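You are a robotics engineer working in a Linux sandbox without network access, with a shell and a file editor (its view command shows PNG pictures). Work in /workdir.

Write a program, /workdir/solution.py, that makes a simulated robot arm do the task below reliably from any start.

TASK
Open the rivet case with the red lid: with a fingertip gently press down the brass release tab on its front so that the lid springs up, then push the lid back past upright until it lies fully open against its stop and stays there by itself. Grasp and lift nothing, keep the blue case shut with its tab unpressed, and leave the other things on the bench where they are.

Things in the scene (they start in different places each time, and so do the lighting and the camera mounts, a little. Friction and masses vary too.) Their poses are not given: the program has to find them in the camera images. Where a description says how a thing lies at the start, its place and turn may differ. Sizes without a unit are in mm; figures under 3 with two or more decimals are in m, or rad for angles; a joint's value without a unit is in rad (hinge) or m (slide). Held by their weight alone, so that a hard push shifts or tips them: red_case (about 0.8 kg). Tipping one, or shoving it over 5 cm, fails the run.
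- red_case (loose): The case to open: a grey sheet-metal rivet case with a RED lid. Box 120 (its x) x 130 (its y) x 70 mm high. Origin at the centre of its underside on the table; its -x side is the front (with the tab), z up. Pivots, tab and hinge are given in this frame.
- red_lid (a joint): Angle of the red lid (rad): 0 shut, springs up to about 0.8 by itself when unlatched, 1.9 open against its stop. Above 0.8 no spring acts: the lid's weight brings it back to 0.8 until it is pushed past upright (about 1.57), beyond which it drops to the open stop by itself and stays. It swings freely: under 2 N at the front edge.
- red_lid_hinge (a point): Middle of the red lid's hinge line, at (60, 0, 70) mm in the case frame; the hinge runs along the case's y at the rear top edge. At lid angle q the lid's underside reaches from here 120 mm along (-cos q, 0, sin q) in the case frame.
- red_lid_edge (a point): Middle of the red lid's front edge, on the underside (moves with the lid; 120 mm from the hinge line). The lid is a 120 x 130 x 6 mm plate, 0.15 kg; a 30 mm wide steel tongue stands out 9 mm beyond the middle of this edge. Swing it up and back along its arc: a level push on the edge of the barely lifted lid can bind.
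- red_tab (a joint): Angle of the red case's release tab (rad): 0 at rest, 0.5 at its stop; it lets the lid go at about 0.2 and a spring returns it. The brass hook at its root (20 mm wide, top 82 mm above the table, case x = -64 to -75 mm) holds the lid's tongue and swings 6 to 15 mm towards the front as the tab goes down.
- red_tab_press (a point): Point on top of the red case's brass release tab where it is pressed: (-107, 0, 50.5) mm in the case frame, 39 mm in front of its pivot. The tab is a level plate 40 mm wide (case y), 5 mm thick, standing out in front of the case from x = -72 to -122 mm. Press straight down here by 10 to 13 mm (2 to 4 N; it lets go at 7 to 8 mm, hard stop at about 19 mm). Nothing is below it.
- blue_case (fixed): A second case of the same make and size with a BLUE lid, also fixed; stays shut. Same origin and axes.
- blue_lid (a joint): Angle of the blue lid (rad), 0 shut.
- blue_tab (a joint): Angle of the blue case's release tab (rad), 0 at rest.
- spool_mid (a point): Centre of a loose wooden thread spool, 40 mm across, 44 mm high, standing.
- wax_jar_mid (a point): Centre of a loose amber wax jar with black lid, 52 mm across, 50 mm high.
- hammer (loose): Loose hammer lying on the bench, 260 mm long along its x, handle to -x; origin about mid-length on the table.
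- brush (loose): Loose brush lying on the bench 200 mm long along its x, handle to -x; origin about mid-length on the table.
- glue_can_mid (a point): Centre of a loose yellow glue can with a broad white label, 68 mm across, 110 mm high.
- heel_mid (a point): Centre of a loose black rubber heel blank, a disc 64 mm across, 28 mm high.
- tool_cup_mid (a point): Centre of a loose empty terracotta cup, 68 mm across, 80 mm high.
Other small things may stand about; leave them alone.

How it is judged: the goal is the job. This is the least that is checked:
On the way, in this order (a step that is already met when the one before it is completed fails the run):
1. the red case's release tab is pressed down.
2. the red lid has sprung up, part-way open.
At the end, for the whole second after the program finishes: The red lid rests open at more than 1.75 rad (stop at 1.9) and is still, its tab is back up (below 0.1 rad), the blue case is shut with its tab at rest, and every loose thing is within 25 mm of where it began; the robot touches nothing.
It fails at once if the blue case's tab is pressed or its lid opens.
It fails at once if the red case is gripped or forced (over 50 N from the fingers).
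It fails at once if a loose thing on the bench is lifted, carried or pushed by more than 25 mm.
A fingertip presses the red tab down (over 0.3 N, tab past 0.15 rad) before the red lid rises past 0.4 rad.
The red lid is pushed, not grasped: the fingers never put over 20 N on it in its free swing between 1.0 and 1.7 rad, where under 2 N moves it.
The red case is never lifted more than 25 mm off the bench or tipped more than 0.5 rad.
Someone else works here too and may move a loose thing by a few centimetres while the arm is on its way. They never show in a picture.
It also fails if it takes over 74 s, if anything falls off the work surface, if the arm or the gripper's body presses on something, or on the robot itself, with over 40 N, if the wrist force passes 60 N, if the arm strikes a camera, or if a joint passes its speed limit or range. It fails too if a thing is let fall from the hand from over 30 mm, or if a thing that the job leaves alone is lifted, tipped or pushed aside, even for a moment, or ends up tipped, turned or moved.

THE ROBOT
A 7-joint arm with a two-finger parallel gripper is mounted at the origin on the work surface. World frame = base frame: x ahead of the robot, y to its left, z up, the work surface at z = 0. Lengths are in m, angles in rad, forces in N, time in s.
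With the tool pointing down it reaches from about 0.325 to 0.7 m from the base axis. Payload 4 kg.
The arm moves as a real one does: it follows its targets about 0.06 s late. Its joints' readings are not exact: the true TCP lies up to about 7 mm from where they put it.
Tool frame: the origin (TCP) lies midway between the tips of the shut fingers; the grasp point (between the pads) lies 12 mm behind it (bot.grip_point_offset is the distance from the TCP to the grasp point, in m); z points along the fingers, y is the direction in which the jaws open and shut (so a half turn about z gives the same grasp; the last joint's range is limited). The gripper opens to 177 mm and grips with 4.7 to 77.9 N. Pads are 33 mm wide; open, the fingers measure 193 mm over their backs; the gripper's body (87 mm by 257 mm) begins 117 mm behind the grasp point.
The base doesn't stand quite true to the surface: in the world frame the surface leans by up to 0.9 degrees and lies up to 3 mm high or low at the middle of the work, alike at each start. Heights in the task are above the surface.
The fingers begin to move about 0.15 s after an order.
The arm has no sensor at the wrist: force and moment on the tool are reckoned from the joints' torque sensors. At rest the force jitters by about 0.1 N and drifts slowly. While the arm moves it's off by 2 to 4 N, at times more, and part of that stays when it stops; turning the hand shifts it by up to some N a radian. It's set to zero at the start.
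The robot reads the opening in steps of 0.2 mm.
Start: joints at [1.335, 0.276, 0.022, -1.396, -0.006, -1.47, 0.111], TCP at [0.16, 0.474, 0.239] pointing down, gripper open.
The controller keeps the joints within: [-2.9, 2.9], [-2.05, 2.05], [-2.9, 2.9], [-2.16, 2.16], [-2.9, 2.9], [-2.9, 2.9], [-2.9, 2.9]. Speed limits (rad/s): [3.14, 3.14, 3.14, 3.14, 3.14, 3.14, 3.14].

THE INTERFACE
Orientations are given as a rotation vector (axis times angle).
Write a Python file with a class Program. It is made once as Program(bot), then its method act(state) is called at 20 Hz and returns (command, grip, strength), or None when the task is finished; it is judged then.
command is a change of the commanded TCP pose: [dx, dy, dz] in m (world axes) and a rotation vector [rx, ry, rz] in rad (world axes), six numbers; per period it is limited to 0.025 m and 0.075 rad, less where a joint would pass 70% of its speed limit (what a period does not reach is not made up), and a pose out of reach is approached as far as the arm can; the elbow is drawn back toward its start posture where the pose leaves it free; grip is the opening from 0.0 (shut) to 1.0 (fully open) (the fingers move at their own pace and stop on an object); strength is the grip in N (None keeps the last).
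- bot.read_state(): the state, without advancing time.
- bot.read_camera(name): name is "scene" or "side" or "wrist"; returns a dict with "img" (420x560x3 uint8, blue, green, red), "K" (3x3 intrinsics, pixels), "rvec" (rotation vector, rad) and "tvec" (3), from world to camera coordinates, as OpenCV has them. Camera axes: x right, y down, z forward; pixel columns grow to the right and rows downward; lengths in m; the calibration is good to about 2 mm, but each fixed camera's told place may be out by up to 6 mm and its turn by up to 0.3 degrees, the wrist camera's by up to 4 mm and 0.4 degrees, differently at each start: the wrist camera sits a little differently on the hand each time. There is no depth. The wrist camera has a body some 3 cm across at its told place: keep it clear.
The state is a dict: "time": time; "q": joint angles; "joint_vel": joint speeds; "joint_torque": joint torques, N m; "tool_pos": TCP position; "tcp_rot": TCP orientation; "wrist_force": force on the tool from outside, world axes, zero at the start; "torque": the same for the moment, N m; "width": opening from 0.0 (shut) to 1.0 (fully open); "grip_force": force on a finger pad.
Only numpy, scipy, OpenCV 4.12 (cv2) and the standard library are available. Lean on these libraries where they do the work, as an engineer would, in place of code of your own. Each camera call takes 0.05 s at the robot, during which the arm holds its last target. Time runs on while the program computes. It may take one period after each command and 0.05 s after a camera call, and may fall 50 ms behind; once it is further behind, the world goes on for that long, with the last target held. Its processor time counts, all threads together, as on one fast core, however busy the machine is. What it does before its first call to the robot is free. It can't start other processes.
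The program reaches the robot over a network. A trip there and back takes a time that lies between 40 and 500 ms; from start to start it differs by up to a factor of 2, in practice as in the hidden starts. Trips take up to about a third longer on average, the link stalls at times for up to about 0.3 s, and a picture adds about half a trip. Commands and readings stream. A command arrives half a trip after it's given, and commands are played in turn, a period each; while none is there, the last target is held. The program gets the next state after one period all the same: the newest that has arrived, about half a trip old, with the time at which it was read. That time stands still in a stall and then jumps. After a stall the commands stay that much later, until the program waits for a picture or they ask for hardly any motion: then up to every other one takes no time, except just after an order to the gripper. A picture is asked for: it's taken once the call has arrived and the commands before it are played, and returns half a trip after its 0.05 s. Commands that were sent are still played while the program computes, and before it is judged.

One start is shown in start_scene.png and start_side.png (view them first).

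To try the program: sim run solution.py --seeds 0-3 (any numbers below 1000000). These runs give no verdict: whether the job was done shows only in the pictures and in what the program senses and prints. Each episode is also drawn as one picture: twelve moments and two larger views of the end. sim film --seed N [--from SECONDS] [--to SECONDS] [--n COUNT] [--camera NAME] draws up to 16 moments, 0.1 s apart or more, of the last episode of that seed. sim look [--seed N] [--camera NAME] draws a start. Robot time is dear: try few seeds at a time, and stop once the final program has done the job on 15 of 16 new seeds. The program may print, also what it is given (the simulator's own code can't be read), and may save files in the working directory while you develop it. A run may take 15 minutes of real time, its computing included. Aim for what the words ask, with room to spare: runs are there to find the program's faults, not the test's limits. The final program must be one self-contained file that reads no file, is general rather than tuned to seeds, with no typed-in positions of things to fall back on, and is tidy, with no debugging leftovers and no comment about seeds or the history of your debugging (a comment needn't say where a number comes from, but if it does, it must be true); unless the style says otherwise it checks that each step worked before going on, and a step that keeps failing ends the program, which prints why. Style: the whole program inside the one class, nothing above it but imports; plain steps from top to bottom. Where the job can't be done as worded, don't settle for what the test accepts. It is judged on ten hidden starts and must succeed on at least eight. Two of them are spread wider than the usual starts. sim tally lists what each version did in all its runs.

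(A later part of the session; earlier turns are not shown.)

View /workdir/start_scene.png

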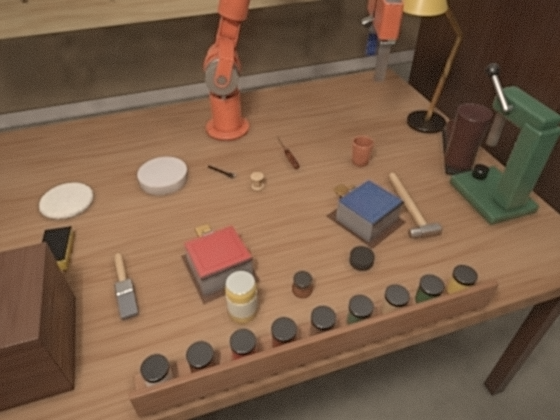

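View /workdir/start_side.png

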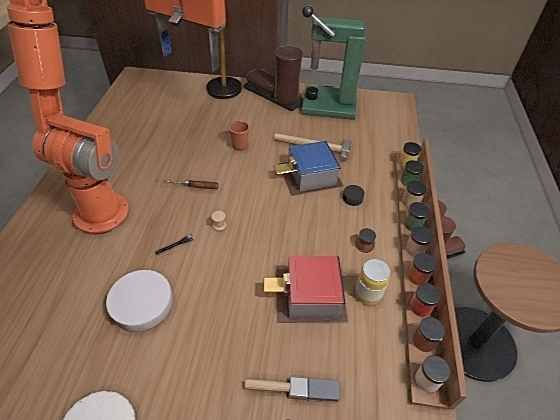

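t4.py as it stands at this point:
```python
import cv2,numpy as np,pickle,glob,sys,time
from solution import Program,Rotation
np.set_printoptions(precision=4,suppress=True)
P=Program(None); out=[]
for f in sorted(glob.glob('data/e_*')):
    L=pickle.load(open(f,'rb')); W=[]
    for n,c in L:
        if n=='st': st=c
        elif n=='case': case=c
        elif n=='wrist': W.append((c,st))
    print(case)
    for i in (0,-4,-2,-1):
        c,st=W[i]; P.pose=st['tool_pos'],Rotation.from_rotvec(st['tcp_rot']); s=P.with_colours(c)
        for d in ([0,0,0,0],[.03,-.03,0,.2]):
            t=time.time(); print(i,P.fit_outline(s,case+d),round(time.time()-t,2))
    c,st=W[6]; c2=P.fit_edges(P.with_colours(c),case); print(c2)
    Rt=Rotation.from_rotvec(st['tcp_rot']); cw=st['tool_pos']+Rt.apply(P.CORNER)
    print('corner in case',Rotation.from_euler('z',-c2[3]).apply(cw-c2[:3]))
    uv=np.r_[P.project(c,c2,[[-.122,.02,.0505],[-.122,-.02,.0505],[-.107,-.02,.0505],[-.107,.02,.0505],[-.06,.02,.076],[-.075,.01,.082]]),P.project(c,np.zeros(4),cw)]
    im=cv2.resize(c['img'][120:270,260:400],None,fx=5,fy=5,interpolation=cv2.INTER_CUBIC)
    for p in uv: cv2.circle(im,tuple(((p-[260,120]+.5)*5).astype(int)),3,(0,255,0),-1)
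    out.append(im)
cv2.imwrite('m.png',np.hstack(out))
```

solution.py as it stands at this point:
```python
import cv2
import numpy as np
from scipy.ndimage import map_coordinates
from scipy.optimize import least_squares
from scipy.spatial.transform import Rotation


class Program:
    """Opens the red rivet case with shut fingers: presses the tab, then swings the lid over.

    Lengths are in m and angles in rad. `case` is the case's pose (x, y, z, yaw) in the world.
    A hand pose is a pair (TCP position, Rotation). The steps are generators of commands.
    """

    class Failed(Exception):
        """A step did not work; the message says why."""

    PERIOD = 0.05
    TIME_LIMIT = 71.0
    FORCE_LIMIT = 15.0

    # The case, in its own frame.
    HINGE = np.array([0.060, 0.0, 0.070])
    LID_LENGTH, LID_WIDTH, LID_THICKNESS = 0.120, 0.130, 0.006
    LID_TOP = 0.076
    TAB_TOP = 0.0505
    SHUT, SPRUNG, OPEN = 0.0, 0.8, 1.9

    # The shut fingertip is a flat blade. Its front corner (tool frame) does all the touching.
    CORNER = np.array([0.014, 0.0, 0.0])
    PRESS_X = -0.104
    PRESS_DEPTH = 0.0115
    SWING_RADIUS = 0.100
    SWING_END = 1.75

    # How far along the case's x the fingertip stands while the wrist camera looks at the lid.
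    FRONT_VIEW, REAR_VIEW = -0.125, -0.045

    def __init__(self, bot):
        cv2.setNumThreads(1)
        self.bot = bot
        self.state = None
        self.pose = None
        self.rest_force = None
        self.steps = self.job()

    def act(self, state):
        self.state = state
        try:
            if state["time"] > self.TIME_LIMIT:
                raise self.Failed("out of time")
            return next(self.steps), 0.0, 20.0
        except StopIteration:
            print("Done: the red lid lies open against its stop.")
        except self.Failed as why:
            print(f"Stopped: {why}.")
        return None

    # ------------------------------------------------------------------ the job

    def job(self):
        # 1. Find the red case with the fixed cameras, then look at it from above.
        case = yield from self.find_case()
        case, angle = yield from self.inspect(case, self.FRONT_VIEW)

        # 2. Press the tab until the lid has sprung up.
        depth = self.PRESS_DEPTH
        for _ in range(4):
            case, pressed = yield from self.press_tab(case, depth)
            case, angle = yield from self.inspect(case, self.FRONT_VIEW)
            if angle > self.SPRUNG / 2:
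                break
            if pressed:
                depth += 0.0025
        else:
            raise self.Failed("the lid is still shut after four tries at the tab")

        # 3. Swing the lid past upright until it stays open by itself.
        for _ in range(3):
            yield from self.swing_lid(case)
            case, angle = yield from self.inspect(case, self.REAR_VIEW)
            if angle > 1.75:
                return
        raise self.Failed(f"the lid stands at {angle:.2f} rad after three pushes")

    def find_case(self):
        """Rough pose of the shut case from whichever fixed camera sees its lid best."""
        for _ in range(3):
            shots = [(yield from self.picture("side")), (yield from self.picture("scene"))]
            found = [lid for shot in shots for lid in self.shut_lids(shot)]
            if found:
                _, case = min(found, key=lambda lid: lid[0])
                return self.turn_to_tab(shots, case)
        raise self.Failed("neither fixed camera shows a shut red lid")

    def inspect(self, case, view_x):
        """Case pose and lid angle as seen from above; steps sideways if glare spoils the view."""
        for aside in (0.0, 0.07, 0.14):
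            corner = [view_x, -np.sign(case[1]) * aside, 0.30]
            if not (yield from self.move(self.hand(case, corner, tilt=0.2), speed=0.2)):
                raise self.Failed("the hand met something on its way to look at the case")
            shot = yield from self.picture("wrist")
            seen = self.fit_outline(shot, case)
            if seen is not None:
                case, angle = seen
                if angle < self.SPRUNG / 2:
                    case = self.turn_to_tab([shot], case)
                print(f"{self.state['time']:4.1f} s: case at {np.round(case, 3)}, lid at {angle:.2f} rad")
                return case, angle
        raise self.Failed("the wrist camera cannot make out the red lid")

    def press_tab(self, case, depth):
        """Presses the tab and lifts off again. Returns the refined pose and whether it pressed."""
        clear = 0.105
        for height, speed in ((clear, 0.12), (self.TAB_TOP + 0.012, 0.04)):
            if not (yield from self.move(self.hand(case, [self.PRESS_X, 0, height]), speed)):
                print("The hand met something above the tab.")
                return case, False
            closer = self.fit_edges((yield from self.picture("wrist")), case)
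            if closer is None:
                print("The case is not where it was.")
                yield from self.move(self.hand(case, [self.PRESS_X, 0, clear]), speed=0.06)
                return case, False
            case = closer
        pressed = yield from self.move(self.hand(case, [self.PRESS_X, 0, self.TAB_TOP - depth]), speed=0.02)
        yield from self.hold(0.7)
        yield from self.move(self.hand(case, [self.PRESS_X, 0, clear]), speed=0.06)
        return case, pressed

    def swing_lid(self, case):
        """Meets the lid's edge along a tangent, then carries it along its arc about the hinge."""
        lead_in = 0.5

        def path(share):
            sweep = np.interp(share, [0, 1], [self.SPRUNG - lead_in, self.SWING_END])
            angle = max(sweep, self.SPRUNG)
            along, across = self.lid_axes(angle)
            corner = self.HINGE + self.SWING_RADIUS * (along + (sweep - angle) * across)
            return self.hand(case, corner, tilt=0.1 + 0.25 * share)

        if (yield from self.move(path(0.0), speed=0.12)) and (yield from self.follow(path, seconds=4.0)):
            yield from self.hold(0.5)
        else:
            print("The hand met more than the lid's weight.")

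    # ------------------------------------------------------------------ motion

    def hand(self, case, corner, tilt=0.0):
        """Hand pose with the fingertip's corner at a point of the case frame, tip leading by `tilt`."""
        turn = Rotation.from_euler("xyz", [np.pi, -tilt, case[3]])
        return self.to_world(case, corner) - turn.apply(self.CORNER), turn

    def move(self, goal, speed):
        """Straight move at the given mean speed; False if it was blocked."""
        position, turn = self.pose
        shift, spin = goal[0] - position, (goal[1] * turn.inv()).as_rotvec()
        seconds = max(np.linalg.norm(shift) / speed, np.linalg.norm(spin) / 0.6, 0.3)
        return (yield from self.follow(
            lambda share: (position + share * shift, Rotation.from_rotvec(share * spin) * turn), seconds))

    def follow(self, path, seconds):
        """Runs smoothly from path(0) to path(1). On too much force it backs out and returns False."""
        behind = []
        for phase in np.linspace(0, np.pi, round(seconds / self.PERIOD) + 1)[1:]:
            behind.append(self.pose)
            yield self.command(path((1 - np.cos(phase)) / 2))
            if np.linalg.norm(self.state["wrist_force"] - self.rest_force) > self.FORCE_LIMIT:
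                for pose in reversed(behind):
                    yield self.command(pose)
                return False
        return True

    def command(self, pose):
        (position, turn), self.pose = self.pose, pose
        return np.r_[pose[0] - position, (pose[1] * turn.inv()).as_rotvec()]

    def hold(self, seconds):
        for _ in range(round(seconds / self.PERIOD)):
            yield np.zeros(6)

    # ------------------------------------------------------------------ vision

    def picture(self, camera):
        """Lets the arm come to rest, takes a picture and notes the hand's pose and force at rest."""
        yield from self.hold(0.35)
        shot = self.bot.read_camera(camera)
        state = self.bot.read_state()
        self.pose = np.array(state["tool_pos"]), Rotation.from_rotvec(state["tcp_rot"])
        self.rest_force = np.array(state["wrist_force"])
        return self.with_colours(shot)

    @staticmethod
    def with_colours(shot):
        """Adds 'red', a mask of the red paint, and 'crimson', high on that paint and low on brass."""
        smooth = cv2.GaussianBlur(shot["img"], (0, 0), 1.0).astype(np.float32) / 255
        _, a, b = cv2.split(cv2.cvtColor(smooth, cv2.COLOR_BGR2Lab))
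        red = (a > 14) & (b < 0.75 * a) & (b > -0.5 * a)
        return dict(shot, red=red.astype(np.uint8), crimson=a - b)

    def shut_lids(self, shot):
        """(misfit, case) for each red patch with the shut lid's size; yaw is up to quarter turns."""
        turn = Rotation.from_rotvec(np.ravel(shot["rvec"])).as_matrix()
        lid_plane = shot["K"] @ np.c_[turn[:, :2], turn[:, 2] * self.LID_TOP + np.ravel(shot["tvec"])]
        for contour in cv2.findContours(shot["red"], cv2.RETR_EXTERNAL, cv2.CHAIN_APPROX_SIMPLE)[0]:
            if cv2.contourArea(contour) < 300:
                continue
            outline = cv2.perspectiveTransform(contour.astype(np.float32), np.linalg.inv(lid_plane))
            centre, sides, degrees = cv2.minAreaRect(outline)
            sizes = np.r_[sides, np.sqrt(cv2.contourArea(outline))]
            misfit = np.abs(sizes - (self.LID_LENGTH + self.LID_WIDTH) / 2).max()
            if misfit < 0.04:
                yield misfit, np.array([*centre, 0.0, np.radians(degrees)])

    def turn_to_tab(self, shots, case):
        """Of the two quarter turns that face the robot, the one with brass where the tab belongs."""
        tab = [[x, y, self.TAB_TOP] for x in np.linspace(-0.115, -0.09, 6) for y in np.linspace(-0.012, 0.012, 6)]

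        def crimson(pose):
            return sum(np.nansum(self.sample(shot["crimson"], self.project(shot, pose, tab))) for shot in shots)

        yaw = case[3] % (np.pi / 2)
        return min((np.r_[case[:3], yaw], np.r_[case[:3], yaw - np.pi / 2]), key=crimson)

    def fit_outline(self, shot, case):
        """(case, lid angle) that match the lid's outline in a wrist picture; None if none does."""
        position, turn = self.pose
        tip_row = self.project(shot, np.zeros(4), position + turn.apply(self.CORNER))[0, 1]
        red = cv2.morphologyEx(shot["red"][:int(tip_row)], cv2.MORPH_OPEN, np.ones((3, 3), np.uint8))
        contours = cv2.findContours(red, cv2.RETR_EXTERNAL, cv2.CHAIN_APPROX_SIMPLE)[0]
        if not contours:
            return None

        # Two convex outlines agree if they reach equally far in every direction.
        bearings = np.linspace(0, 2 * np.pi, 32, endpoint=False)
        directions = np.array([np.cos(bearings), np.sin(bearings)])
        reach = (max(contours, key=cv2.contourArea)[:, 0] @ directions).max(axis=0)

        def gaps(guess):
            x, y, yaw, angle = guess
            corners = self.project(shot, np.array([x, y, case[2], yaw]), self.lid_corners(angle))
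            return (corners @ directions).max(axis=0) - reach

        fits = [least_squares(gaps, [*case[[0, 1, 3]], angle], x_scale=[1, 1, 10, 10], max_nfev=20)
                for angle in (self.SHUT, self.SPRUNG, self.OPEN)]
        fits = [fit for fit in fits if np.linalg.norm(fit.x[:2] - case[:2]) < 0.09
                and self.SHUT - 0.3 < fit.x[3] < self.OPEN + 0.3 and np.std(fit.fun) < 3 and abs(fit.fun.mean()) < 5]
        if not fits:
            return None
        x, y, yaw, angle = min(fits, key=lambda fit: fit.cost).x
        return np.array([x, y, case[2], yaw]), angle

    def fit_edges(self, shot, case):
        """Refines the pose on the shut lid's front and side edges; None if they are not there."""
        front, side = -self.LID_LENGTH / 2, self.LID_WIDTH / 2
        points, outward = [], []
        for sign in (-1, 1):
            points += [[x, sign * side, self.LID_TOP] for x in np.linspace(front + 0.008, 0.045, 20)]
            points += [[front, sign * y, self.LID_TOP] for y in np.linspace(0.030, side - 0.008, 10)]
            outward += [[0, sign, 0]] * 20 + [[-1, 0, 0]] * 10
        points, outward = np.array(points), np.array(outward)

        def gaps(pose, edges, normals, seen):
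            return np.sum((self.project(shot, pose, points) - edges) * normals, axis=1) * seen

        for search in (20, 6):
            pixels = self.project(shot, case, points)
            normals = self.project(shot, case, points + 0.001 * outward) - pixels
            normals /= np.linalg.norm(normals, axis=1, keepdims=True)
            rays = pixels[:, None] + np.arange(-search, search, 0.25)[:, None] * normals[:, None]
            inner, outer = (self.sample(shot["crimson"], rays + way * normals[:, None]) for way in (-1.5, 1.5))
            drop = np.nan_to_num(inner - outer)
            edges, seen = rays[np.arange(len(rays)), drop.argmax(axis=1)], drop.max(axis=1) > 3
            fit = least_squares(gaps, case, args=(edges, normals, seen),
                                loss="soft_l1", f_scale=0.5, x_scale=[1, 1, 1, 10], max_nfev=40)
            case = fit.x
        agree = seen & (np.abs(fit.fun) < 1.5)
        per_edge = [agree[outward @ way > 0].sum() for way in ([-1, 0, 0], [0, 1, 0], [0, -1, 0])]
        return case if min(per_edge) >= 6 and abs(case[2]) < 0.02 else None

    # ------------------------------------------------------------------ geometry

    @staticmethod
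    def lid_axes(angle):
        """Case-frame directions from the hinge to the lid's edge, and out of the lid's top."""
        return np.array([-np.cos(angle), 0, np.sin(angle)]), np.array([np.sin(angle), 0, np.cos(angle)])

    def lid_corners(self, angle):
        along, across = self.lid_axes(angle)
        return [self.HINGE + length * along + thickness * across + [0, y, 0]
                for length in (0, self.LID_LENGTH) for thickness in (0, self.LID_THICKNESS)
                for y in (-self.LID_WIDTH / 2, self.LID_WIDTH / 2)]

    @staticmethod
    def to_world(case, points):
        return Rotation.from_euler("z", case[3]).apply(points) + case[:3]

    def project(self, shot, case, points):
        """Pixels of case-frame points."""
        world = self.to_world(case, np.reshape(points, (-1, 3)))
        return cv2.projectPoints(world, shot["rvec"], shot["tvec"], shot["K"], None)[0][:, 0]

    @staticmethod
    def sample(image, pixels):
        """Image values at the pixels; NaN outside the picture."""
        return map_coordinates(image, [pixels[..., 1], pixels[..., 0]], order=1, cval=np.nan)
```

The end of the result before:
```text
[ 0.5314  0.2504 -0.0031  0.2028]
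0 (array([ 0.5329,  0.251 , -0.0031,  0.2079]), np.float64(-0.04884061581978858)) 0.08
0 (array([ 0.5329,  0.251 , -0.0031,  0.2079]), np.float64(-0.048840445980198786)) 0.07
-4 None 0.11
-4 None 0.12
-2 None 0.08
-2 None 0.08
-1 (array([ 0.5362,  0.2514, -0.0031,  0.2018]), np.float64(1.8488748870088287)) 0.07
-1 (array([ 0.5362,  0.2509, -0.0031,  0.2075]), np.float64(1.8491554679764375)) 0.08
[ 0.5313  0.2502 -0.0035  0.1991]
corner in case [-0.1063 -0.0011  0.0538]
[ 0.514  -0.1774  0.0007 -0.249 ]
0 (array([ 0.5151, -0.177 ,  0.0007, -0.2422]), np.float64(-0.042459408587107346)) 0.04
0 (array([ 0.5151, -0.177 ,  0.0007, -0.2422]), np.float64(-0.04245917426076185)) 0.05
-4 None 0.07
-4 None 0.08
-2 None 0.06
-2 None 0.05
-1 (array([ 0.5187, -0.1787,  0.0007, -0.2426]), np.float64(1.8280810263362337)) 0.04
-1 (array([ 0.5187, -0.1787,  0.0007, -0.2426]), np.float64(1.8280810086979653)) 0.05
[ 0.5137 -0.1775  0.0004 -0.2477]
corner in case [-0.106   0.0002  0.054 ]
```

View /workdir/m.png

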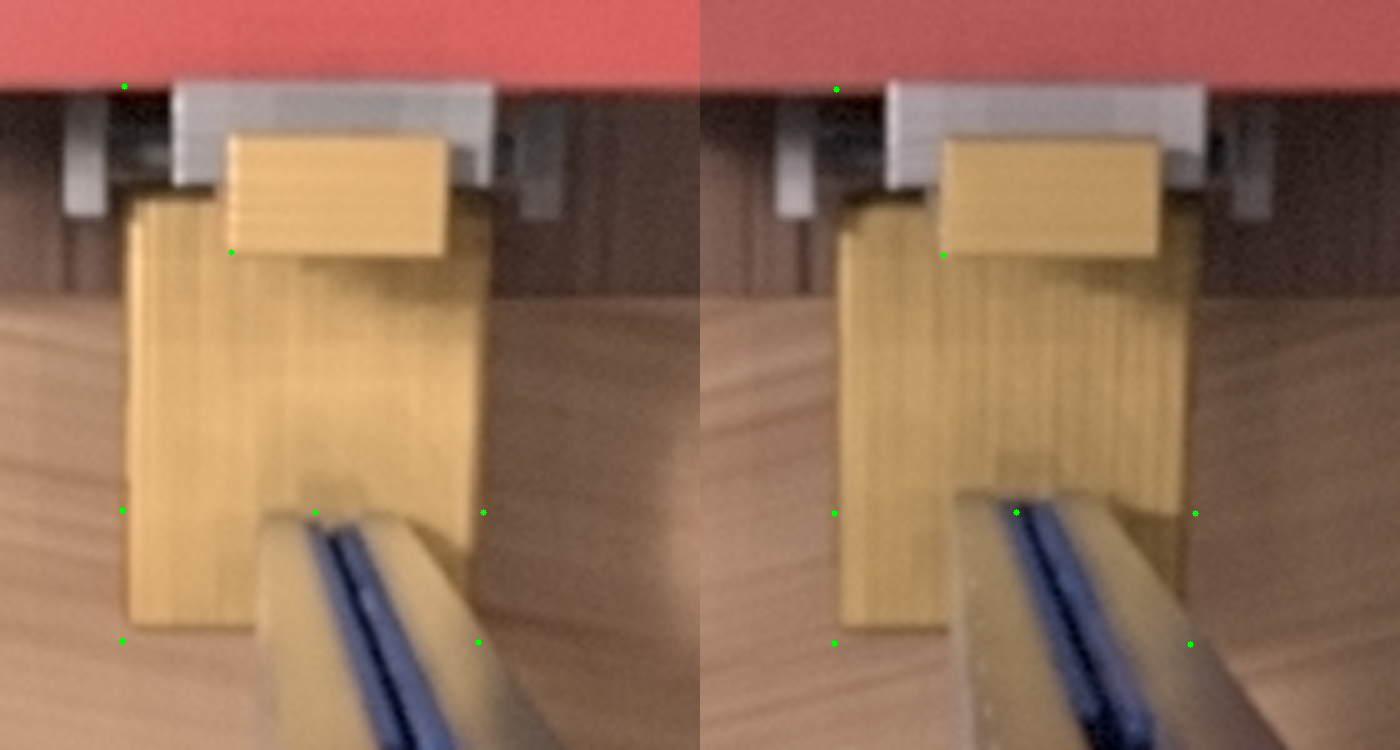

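```bash
cd /workdir; python3 - <<'E'
s=open('solution.py').read()
s=s.replace('''    LID_TOP = 0.076
''','''    LID_TOP = 0.076
    HINGE_BAR = 0.004  # hides this much of the lid
''')
s=s.replace("for length in (0, self.LID_LENGTH)","for length in (self.HINGE_BAR, self.LID_LENGTH)")
old=s[s.index("        clear = 0.105\n"):s.index("    def swing_lid")]
new='''        above_hook, above_tab = 0.105, self.TAB_TOP + 0.012

        def over_tab(height):
            return self.hand(case, [self.PRESS_X, 0, height])

        # Come down in two stages and look at each, as the case may have been moved meanwhile.
        for height, speed in ((above_hook, 0.12), (above_tab, 0.04)):
            if not (yield from self.move(over_tab(height), speed)):
                print("The hand met something above the tab.")
                return case, False
            shot = yield from self.picture("wrist")
            if np.linalg.norm(self.pose[0] - over_tab(height)[0]) > 0.01:
                raise self.Failed("the arm cannot reach the tab")
            closer = self.fit_edges(shot, case)
            if closer is None:
                print("The case is not where it was.")
                yield from self.move(over_tab(above_hook), speed=0.06)
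                return case, False
            case = closer

        yield from self.move(over_tab(above_tab), speed=0.03)
        pressed = yield from self.move(over_tab(self.TAB_TOP - depth), speed=0.02)
        yield from self.hold(0.7)
        yield from self.move(over_tab(above_hook), speed=0.06)
        return case, pressed

'''
s=s.replace(old,new)
s=s.replace('''        case, angle = yield from self.inspect(case, self.FRONT_VIEW)

        # 2.''','''        case, _ = yield from self.inspect(case, self.FRONT_VIEW)

        # 2.''')
open('solution.py','w').write(s)
E
python3 t4.py | grep -E '^(0|-1)'
cat > mkdbg.py <<'E'
s=open('solution.py').read().replace('class Program:','class Base:')
s+='''

class Program(Base):
    def __init__(self,bot):
        super().__init__(bot); self.log=[]; self.fmax=0; self.q=[]
    def act(self,st):
        r=super().act(st); self.q.append(st['q'])
        if self.rest_force is not None: self.fmax=max(self.fmax,np.linalg.norm(st['wrist_force']-self.rest_force))
        if r is None:
            import pickle,time
            print('fmax',round(self.fmax,1),'qmax',np.abs(self.q).max(0).round(2))
            pickle.dump(self.log,open(f'data/d_{time.time():.2f}.pkl','wb'))
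        return r
    def picture(self,n):
        s=yield from super().picture(n)
        self.log.append((n,{k:s[k] for k in ('img','K','rvec','tvec')},self.pose)); return s
    def find_case(self):
        c=yield from super().find_case(); print('coarse',c.round(3)); return c
    def fit_edges(self,s,c):
        r=super().fit_edges(s,c); print('  edges',None if r is None else r.round(4)); return r
'''
open('dbg.py','w').write(s)
E
python3 mkdbg.py; sim run dbg.py --seeds 4-9
```

```text
0 (array([ 0.5348,  0.2517, -0.0031,  0.2094]), np.float64(0.032942420433425525)) 0.17
0 (array([ 0.5348,  0.2517, -0.0031,  0.2094]), np.float64(0.03294325619163625)) 0.18
-1 (array([ 0.5345,  0.251 , -0.0031,  0.2025]), np.float64(1.8680279769604797)) 0.08
-1 (array([ 0.5346,  0.2505, -0.0031,  0.2089]), np.float64(1.8678022166575983)) 0.08
0 (array([ 0.517 , -0.1772,  0.0007, -0.2381]), np.float64(0.04161144643025189)) 0.15
0 (array([ 0.517 , -0.1772,  0.0007, -0.2381]), np.float64(0.04163707854986503)) 0.15
-1 (array([ 0.5171, -0.1783,  0.0007, -0.2417]), np.float64(1.8460107674300865)) 0.1
-1 (array([ 0.5171, -0.1783,  0.0007, -0.2417]), np.float64(1.8460107545187527)) 0.08
seed 4: ran (23.92 s)
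  peaks (forces smoothed over 0.04 s; joint_speed as a share of its limit): {'wrist_N': 3.85, 'joint_speed': 0.25}
  printed:
    coarse [ 0.638  0.055  0.    -0.113]
     4.5 s: case at [ 0.651  0.062  0.    -0.096], lid at -0.06 rad
      edges [ 0.6478  0.0609 -0.0047 -0.1   ]
      edges [ 0.6475  0.0606 -0.0053 -0.1023]
    14.1 s: case at [ 0.649  0.063 -0.005 -0.11 ], lid at 0.81 rad
    22.1 s: case at [ 0.65   0.062 -0.005 -0.108], lid at 1.87 rad
    Done: the red lid lies open against its stop.
    fmax 5.7 qmax [1.33 0.52 0.39 1.63 0.13 1.47 0.42]
seed 5: ran (25.29 s, 0.07 s of it while the program computed)
  peaks (forces smoothed over 0.04 s; joint_speed as a share of its limit): {'wrist_N': 4.21, 'joint_speed': 0.26}
  printed:
    coarse [ 0.606 -0.173  0.    -0.081]
     5.7 s: case at [ 0.617 -0.167  0.    -0.069], lid at -0.02 rad
      edges [ 0.6132 -0.1665 -0.0025 -0.0768]
      edges [ 0.6128 -0.1665 -0.0024 -0.0767]
    15.3 s: case at [ 0.615 -0.167 -0.002 -0.069], lid at 0.80 rad
    23.3 s: case at [ 0.616 -0.166 -0.002 -0.073], lid at 1.87 rad
    Done: the red lid lies open against its stop.
    fmax 5.6 qmax [1.33 0.48 0.59 1.75 0.14 1.47 0.26]
seed 6: ran (24.65 s, 0.05 s of it while the program computed)
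  peaks (forces smoothed over 0.04 s; joint_speed as a share of its limit): {'wrist_N': 3.51, 'joint_speed': 0.28}
  printed:
    coarse [ 0.553  0.124  0.    -0.072]
     4.4 s: case at [ 0.556  0.132  0.    -0.051], lid at -0.02 rad
      edges [ 5.525e-01  1.299e-01  1.000e-04 -5.860e-02]
      edges [ 5.522e-01  1.298e-01 -1.000e-04 -5.780e-02]
    14.3 s: case at [ 0.55   0.132 -0.    -0.054], lid at 0.82 rad
    22.4 s: case at [ 0.554  0.131 -0.    -0.057], lid at 1.86 rad
    Done: the red lid lies open against its stop.
    fmax 6.3 qmax [1.34 0.37 0.35 1.85 0.15 1.47 0.62]
seed 7: ran (24.52 s, 0.06 s of it while the program computed)
  peaks (forces smoothed over 0.04 s; joint_speed as a share of its limit): {'wrist_N': 5.14, 'joint_speed': 0.25}
  printed:
    coarse [ 0.635 -0.153  0.    -0.135]
     5.4 s: case at [ 0.645 -0.15   0.    -0.087], lid at -0.01 rad
      edges [ 6.416e-01 -1.486e-01  4.000e-04 -9.000e-02]
      edges [ 6.415e-01 -1.487e-01 -2.000e-04 -9.240e-02]
    14.6 s: case at [ 0.644 -0.149 -0.    -0.1  ], lid at 0.79 rad
    22.7 s: case at [ 0.644 -0.149 -0.    -0.089], lid at 1.86 rad
    Done: the red lid lies open against its stop.
    fmax 6.3 qmax [1.33 0.52 0.53 1.71 0.12 1.47 0.19]
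seed 8: ran (23.25 s, 0.14 s of it while the program computed)
  peaks (forces smoothed over 0.04 s; joint_speed as a share of its limit): {'wrist_N': 6.28, 'joint_speed': 0.28}
  printed:
    coarse [0.537 0.207 0.    0.378]
     3.9 s: case at [0.522 0.223 0.    0.406], lid at -0.03 rad
      edges [ 0.5196  0.2213 -0.0019  0.3971]
      edges [ 0.5191  0.2211 -0.002   0.3996]
    13.3 s: case at [ 0.518  0.222 -0.002  0.412], lid at 0.82 rad
    21.4 s: case at [ 0.521  0.223 -0.002  0.398], lid at 1.87 rad
    Done: the red lid lies open against its stop.
    fmax 8.4 qmax [1.33 0.35 0.35 1.88 0.06 1.47 0.18]
seed 9: ran (25.97 s, 0.06 s of it while the program computed)
  peaks (forces smoothed over 0.04 s; joint_speed as a share of its limit): {'wrist_N': 3.4, 'joint_speed': 0.26}
  printed:
    coarse [ 0.607 -0.156  0.     0.294]
     5.9 s: case at [ 0.617 -0.156  0.     0.31 ], lid at -0.03 rad
      edges [ 0.6114 -0.1556  0.0007  0.2951]
      edges [ 6.110e-01 -1.556e-01  6.000e-04  2.932e-01]
    15.6 s: case at [ 0.613 -0.156  0.001  0.286], lid at 0.81 rad
    23.8 s: case at [ 0.615 -0.156  0.001  0.304], lid at 1.85 rad
    Done: the red lid lies open against its stop.
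    fmax 6.4 qmax [1.33 0.5  0.63 1.76 0.27 1.47 0.8 ]
seed 4 drawn, picture: /workdir/pics/film_12_4.png
seed 5 drawn, picture: /workdir/pics/film_12_5.png
seed 6 drawn, picture: /workdir/pics/film_12_6.png
seed 7 drawn, picture: /workdir/pics/film_12_7.png
seed 8 drawn, picture: /workdir/pics/film_12_8.png
seed 9 drawn, picture: /workdir/pics/film_12_9.png
6 run
```

View /workdir/pics/film_12_8.png

```bash
cd /workdir; sim film --seed 8 --from 8 --to 11.5 --n 16 --camera wrist; sim film --seed 8 --from 15 --to 20 --n 16 --camera side; python3 - <<'E'
import cv2,numpy as np,pickle,glob
rows=[]
for f in sorted(glob.glob('data/d_*')):
    L=pickle.load(open(f,'rb'))
    rows.append(np.hstack([cv2.resize(c['img'],None,fx=.5,fy=.5,interpolation=cv2.INTER_AREA) for n,c,p in L][:7]))
cv2.imwrite('m.png',np.vstack(rows))
E
```

View /workdir/m.png

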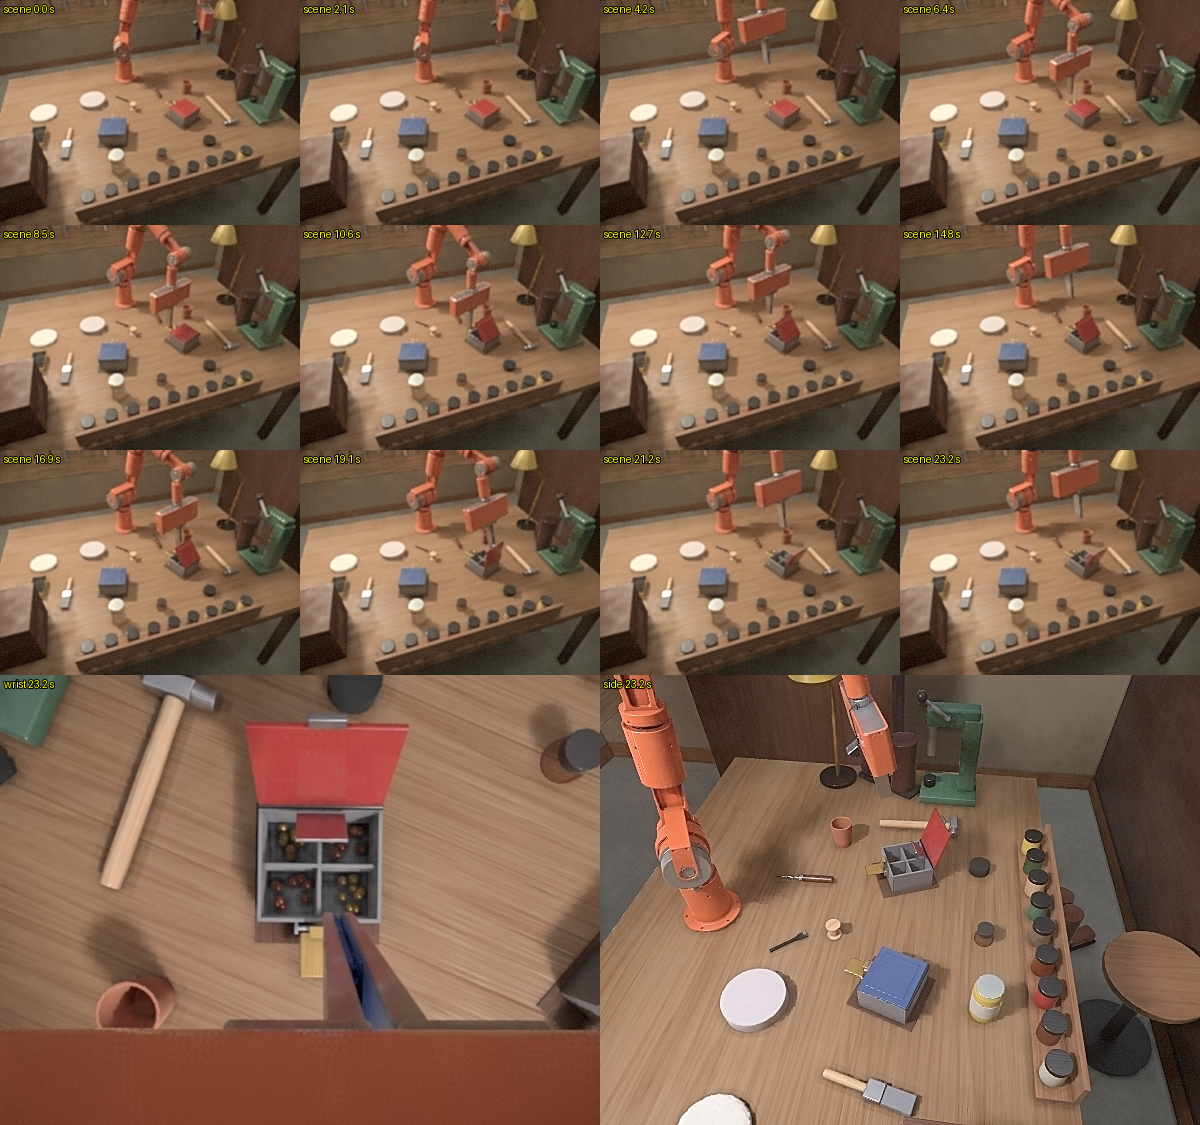

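```text
picture: /workdir/pics/part_0_8.png
picture: /workdir/pics/part_1_8.png
```

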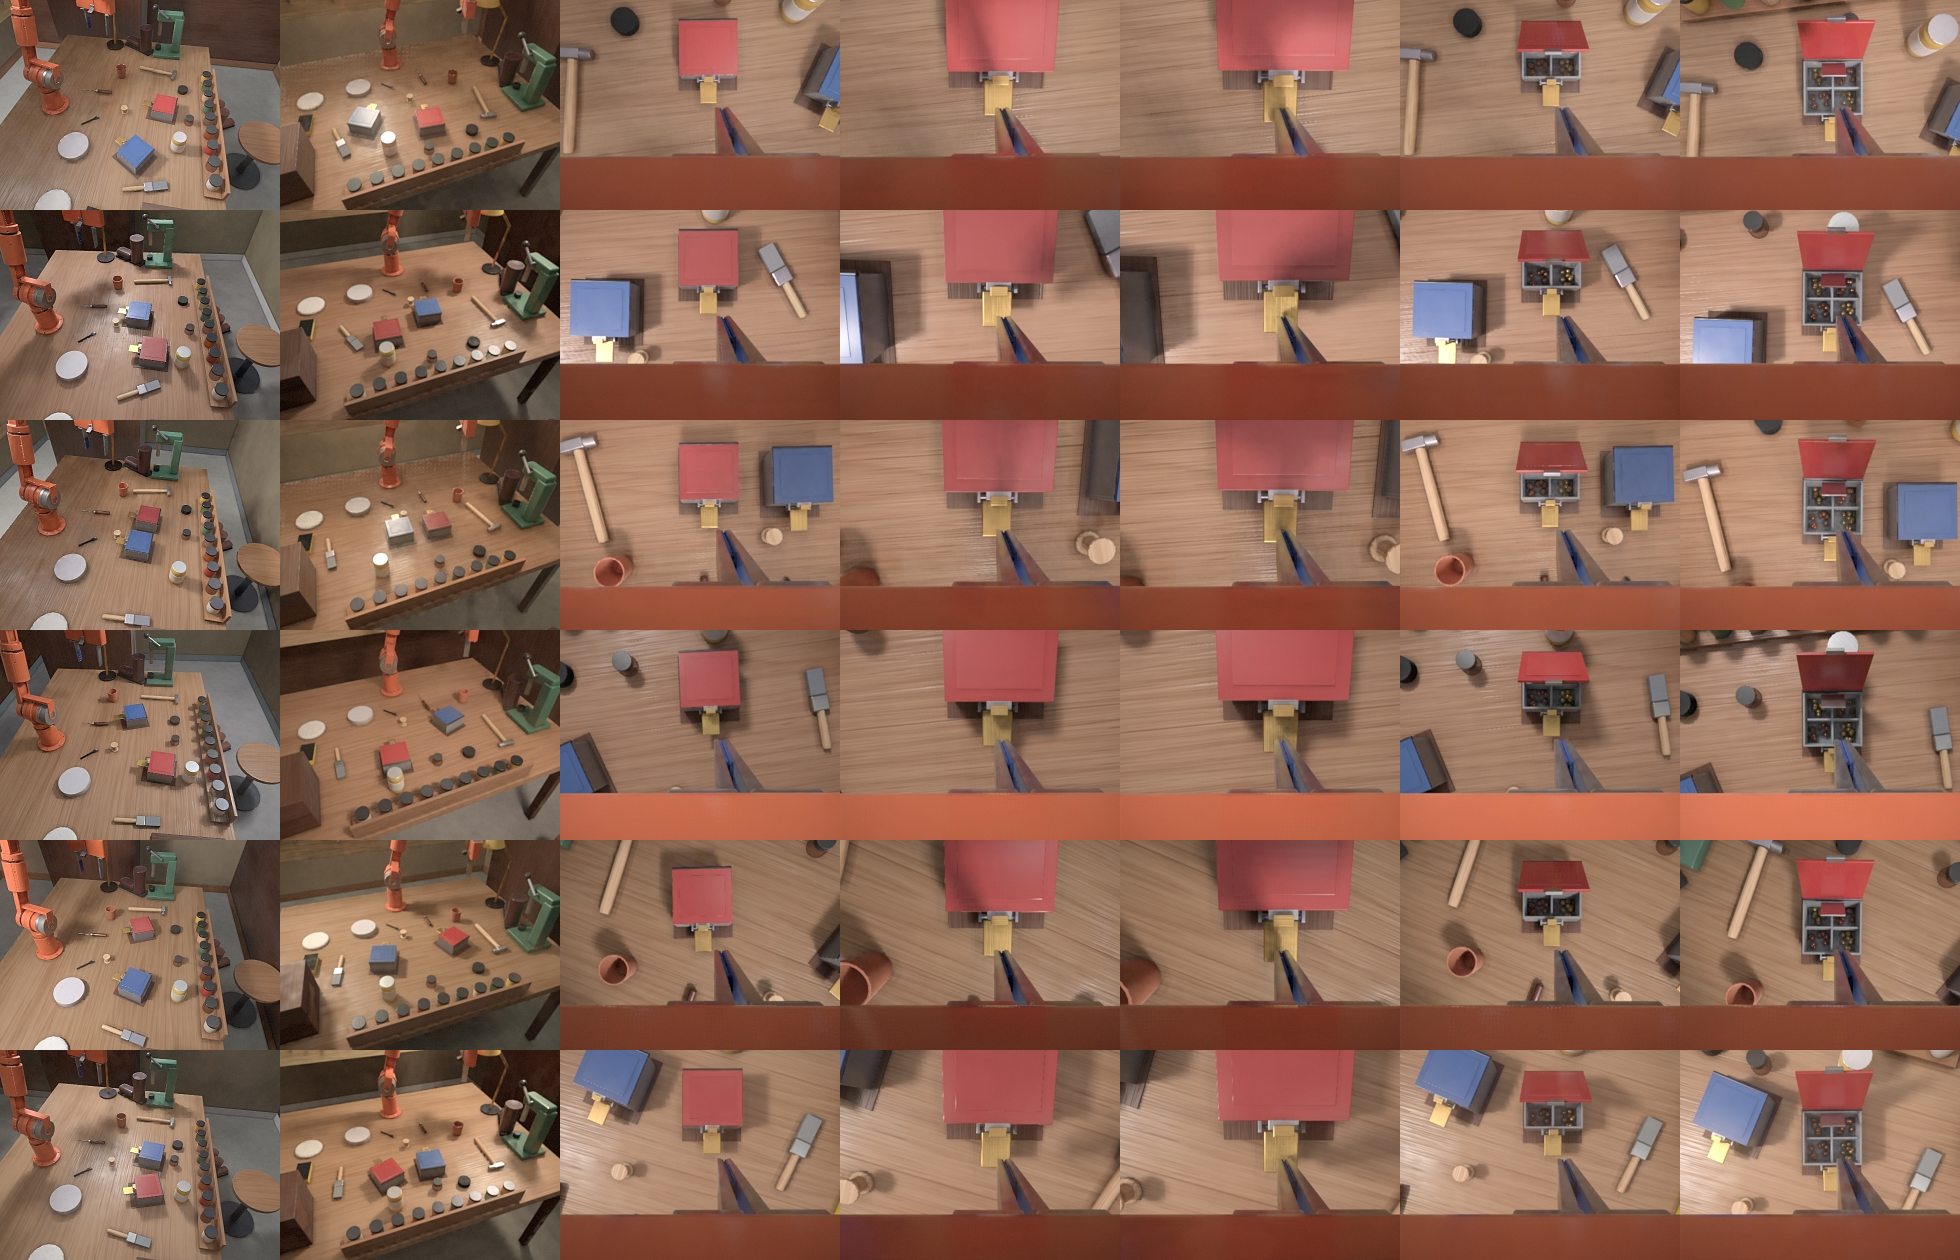

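View /workdir/pics/part_0_8.png

View /workdir/pics/part_1_8.png

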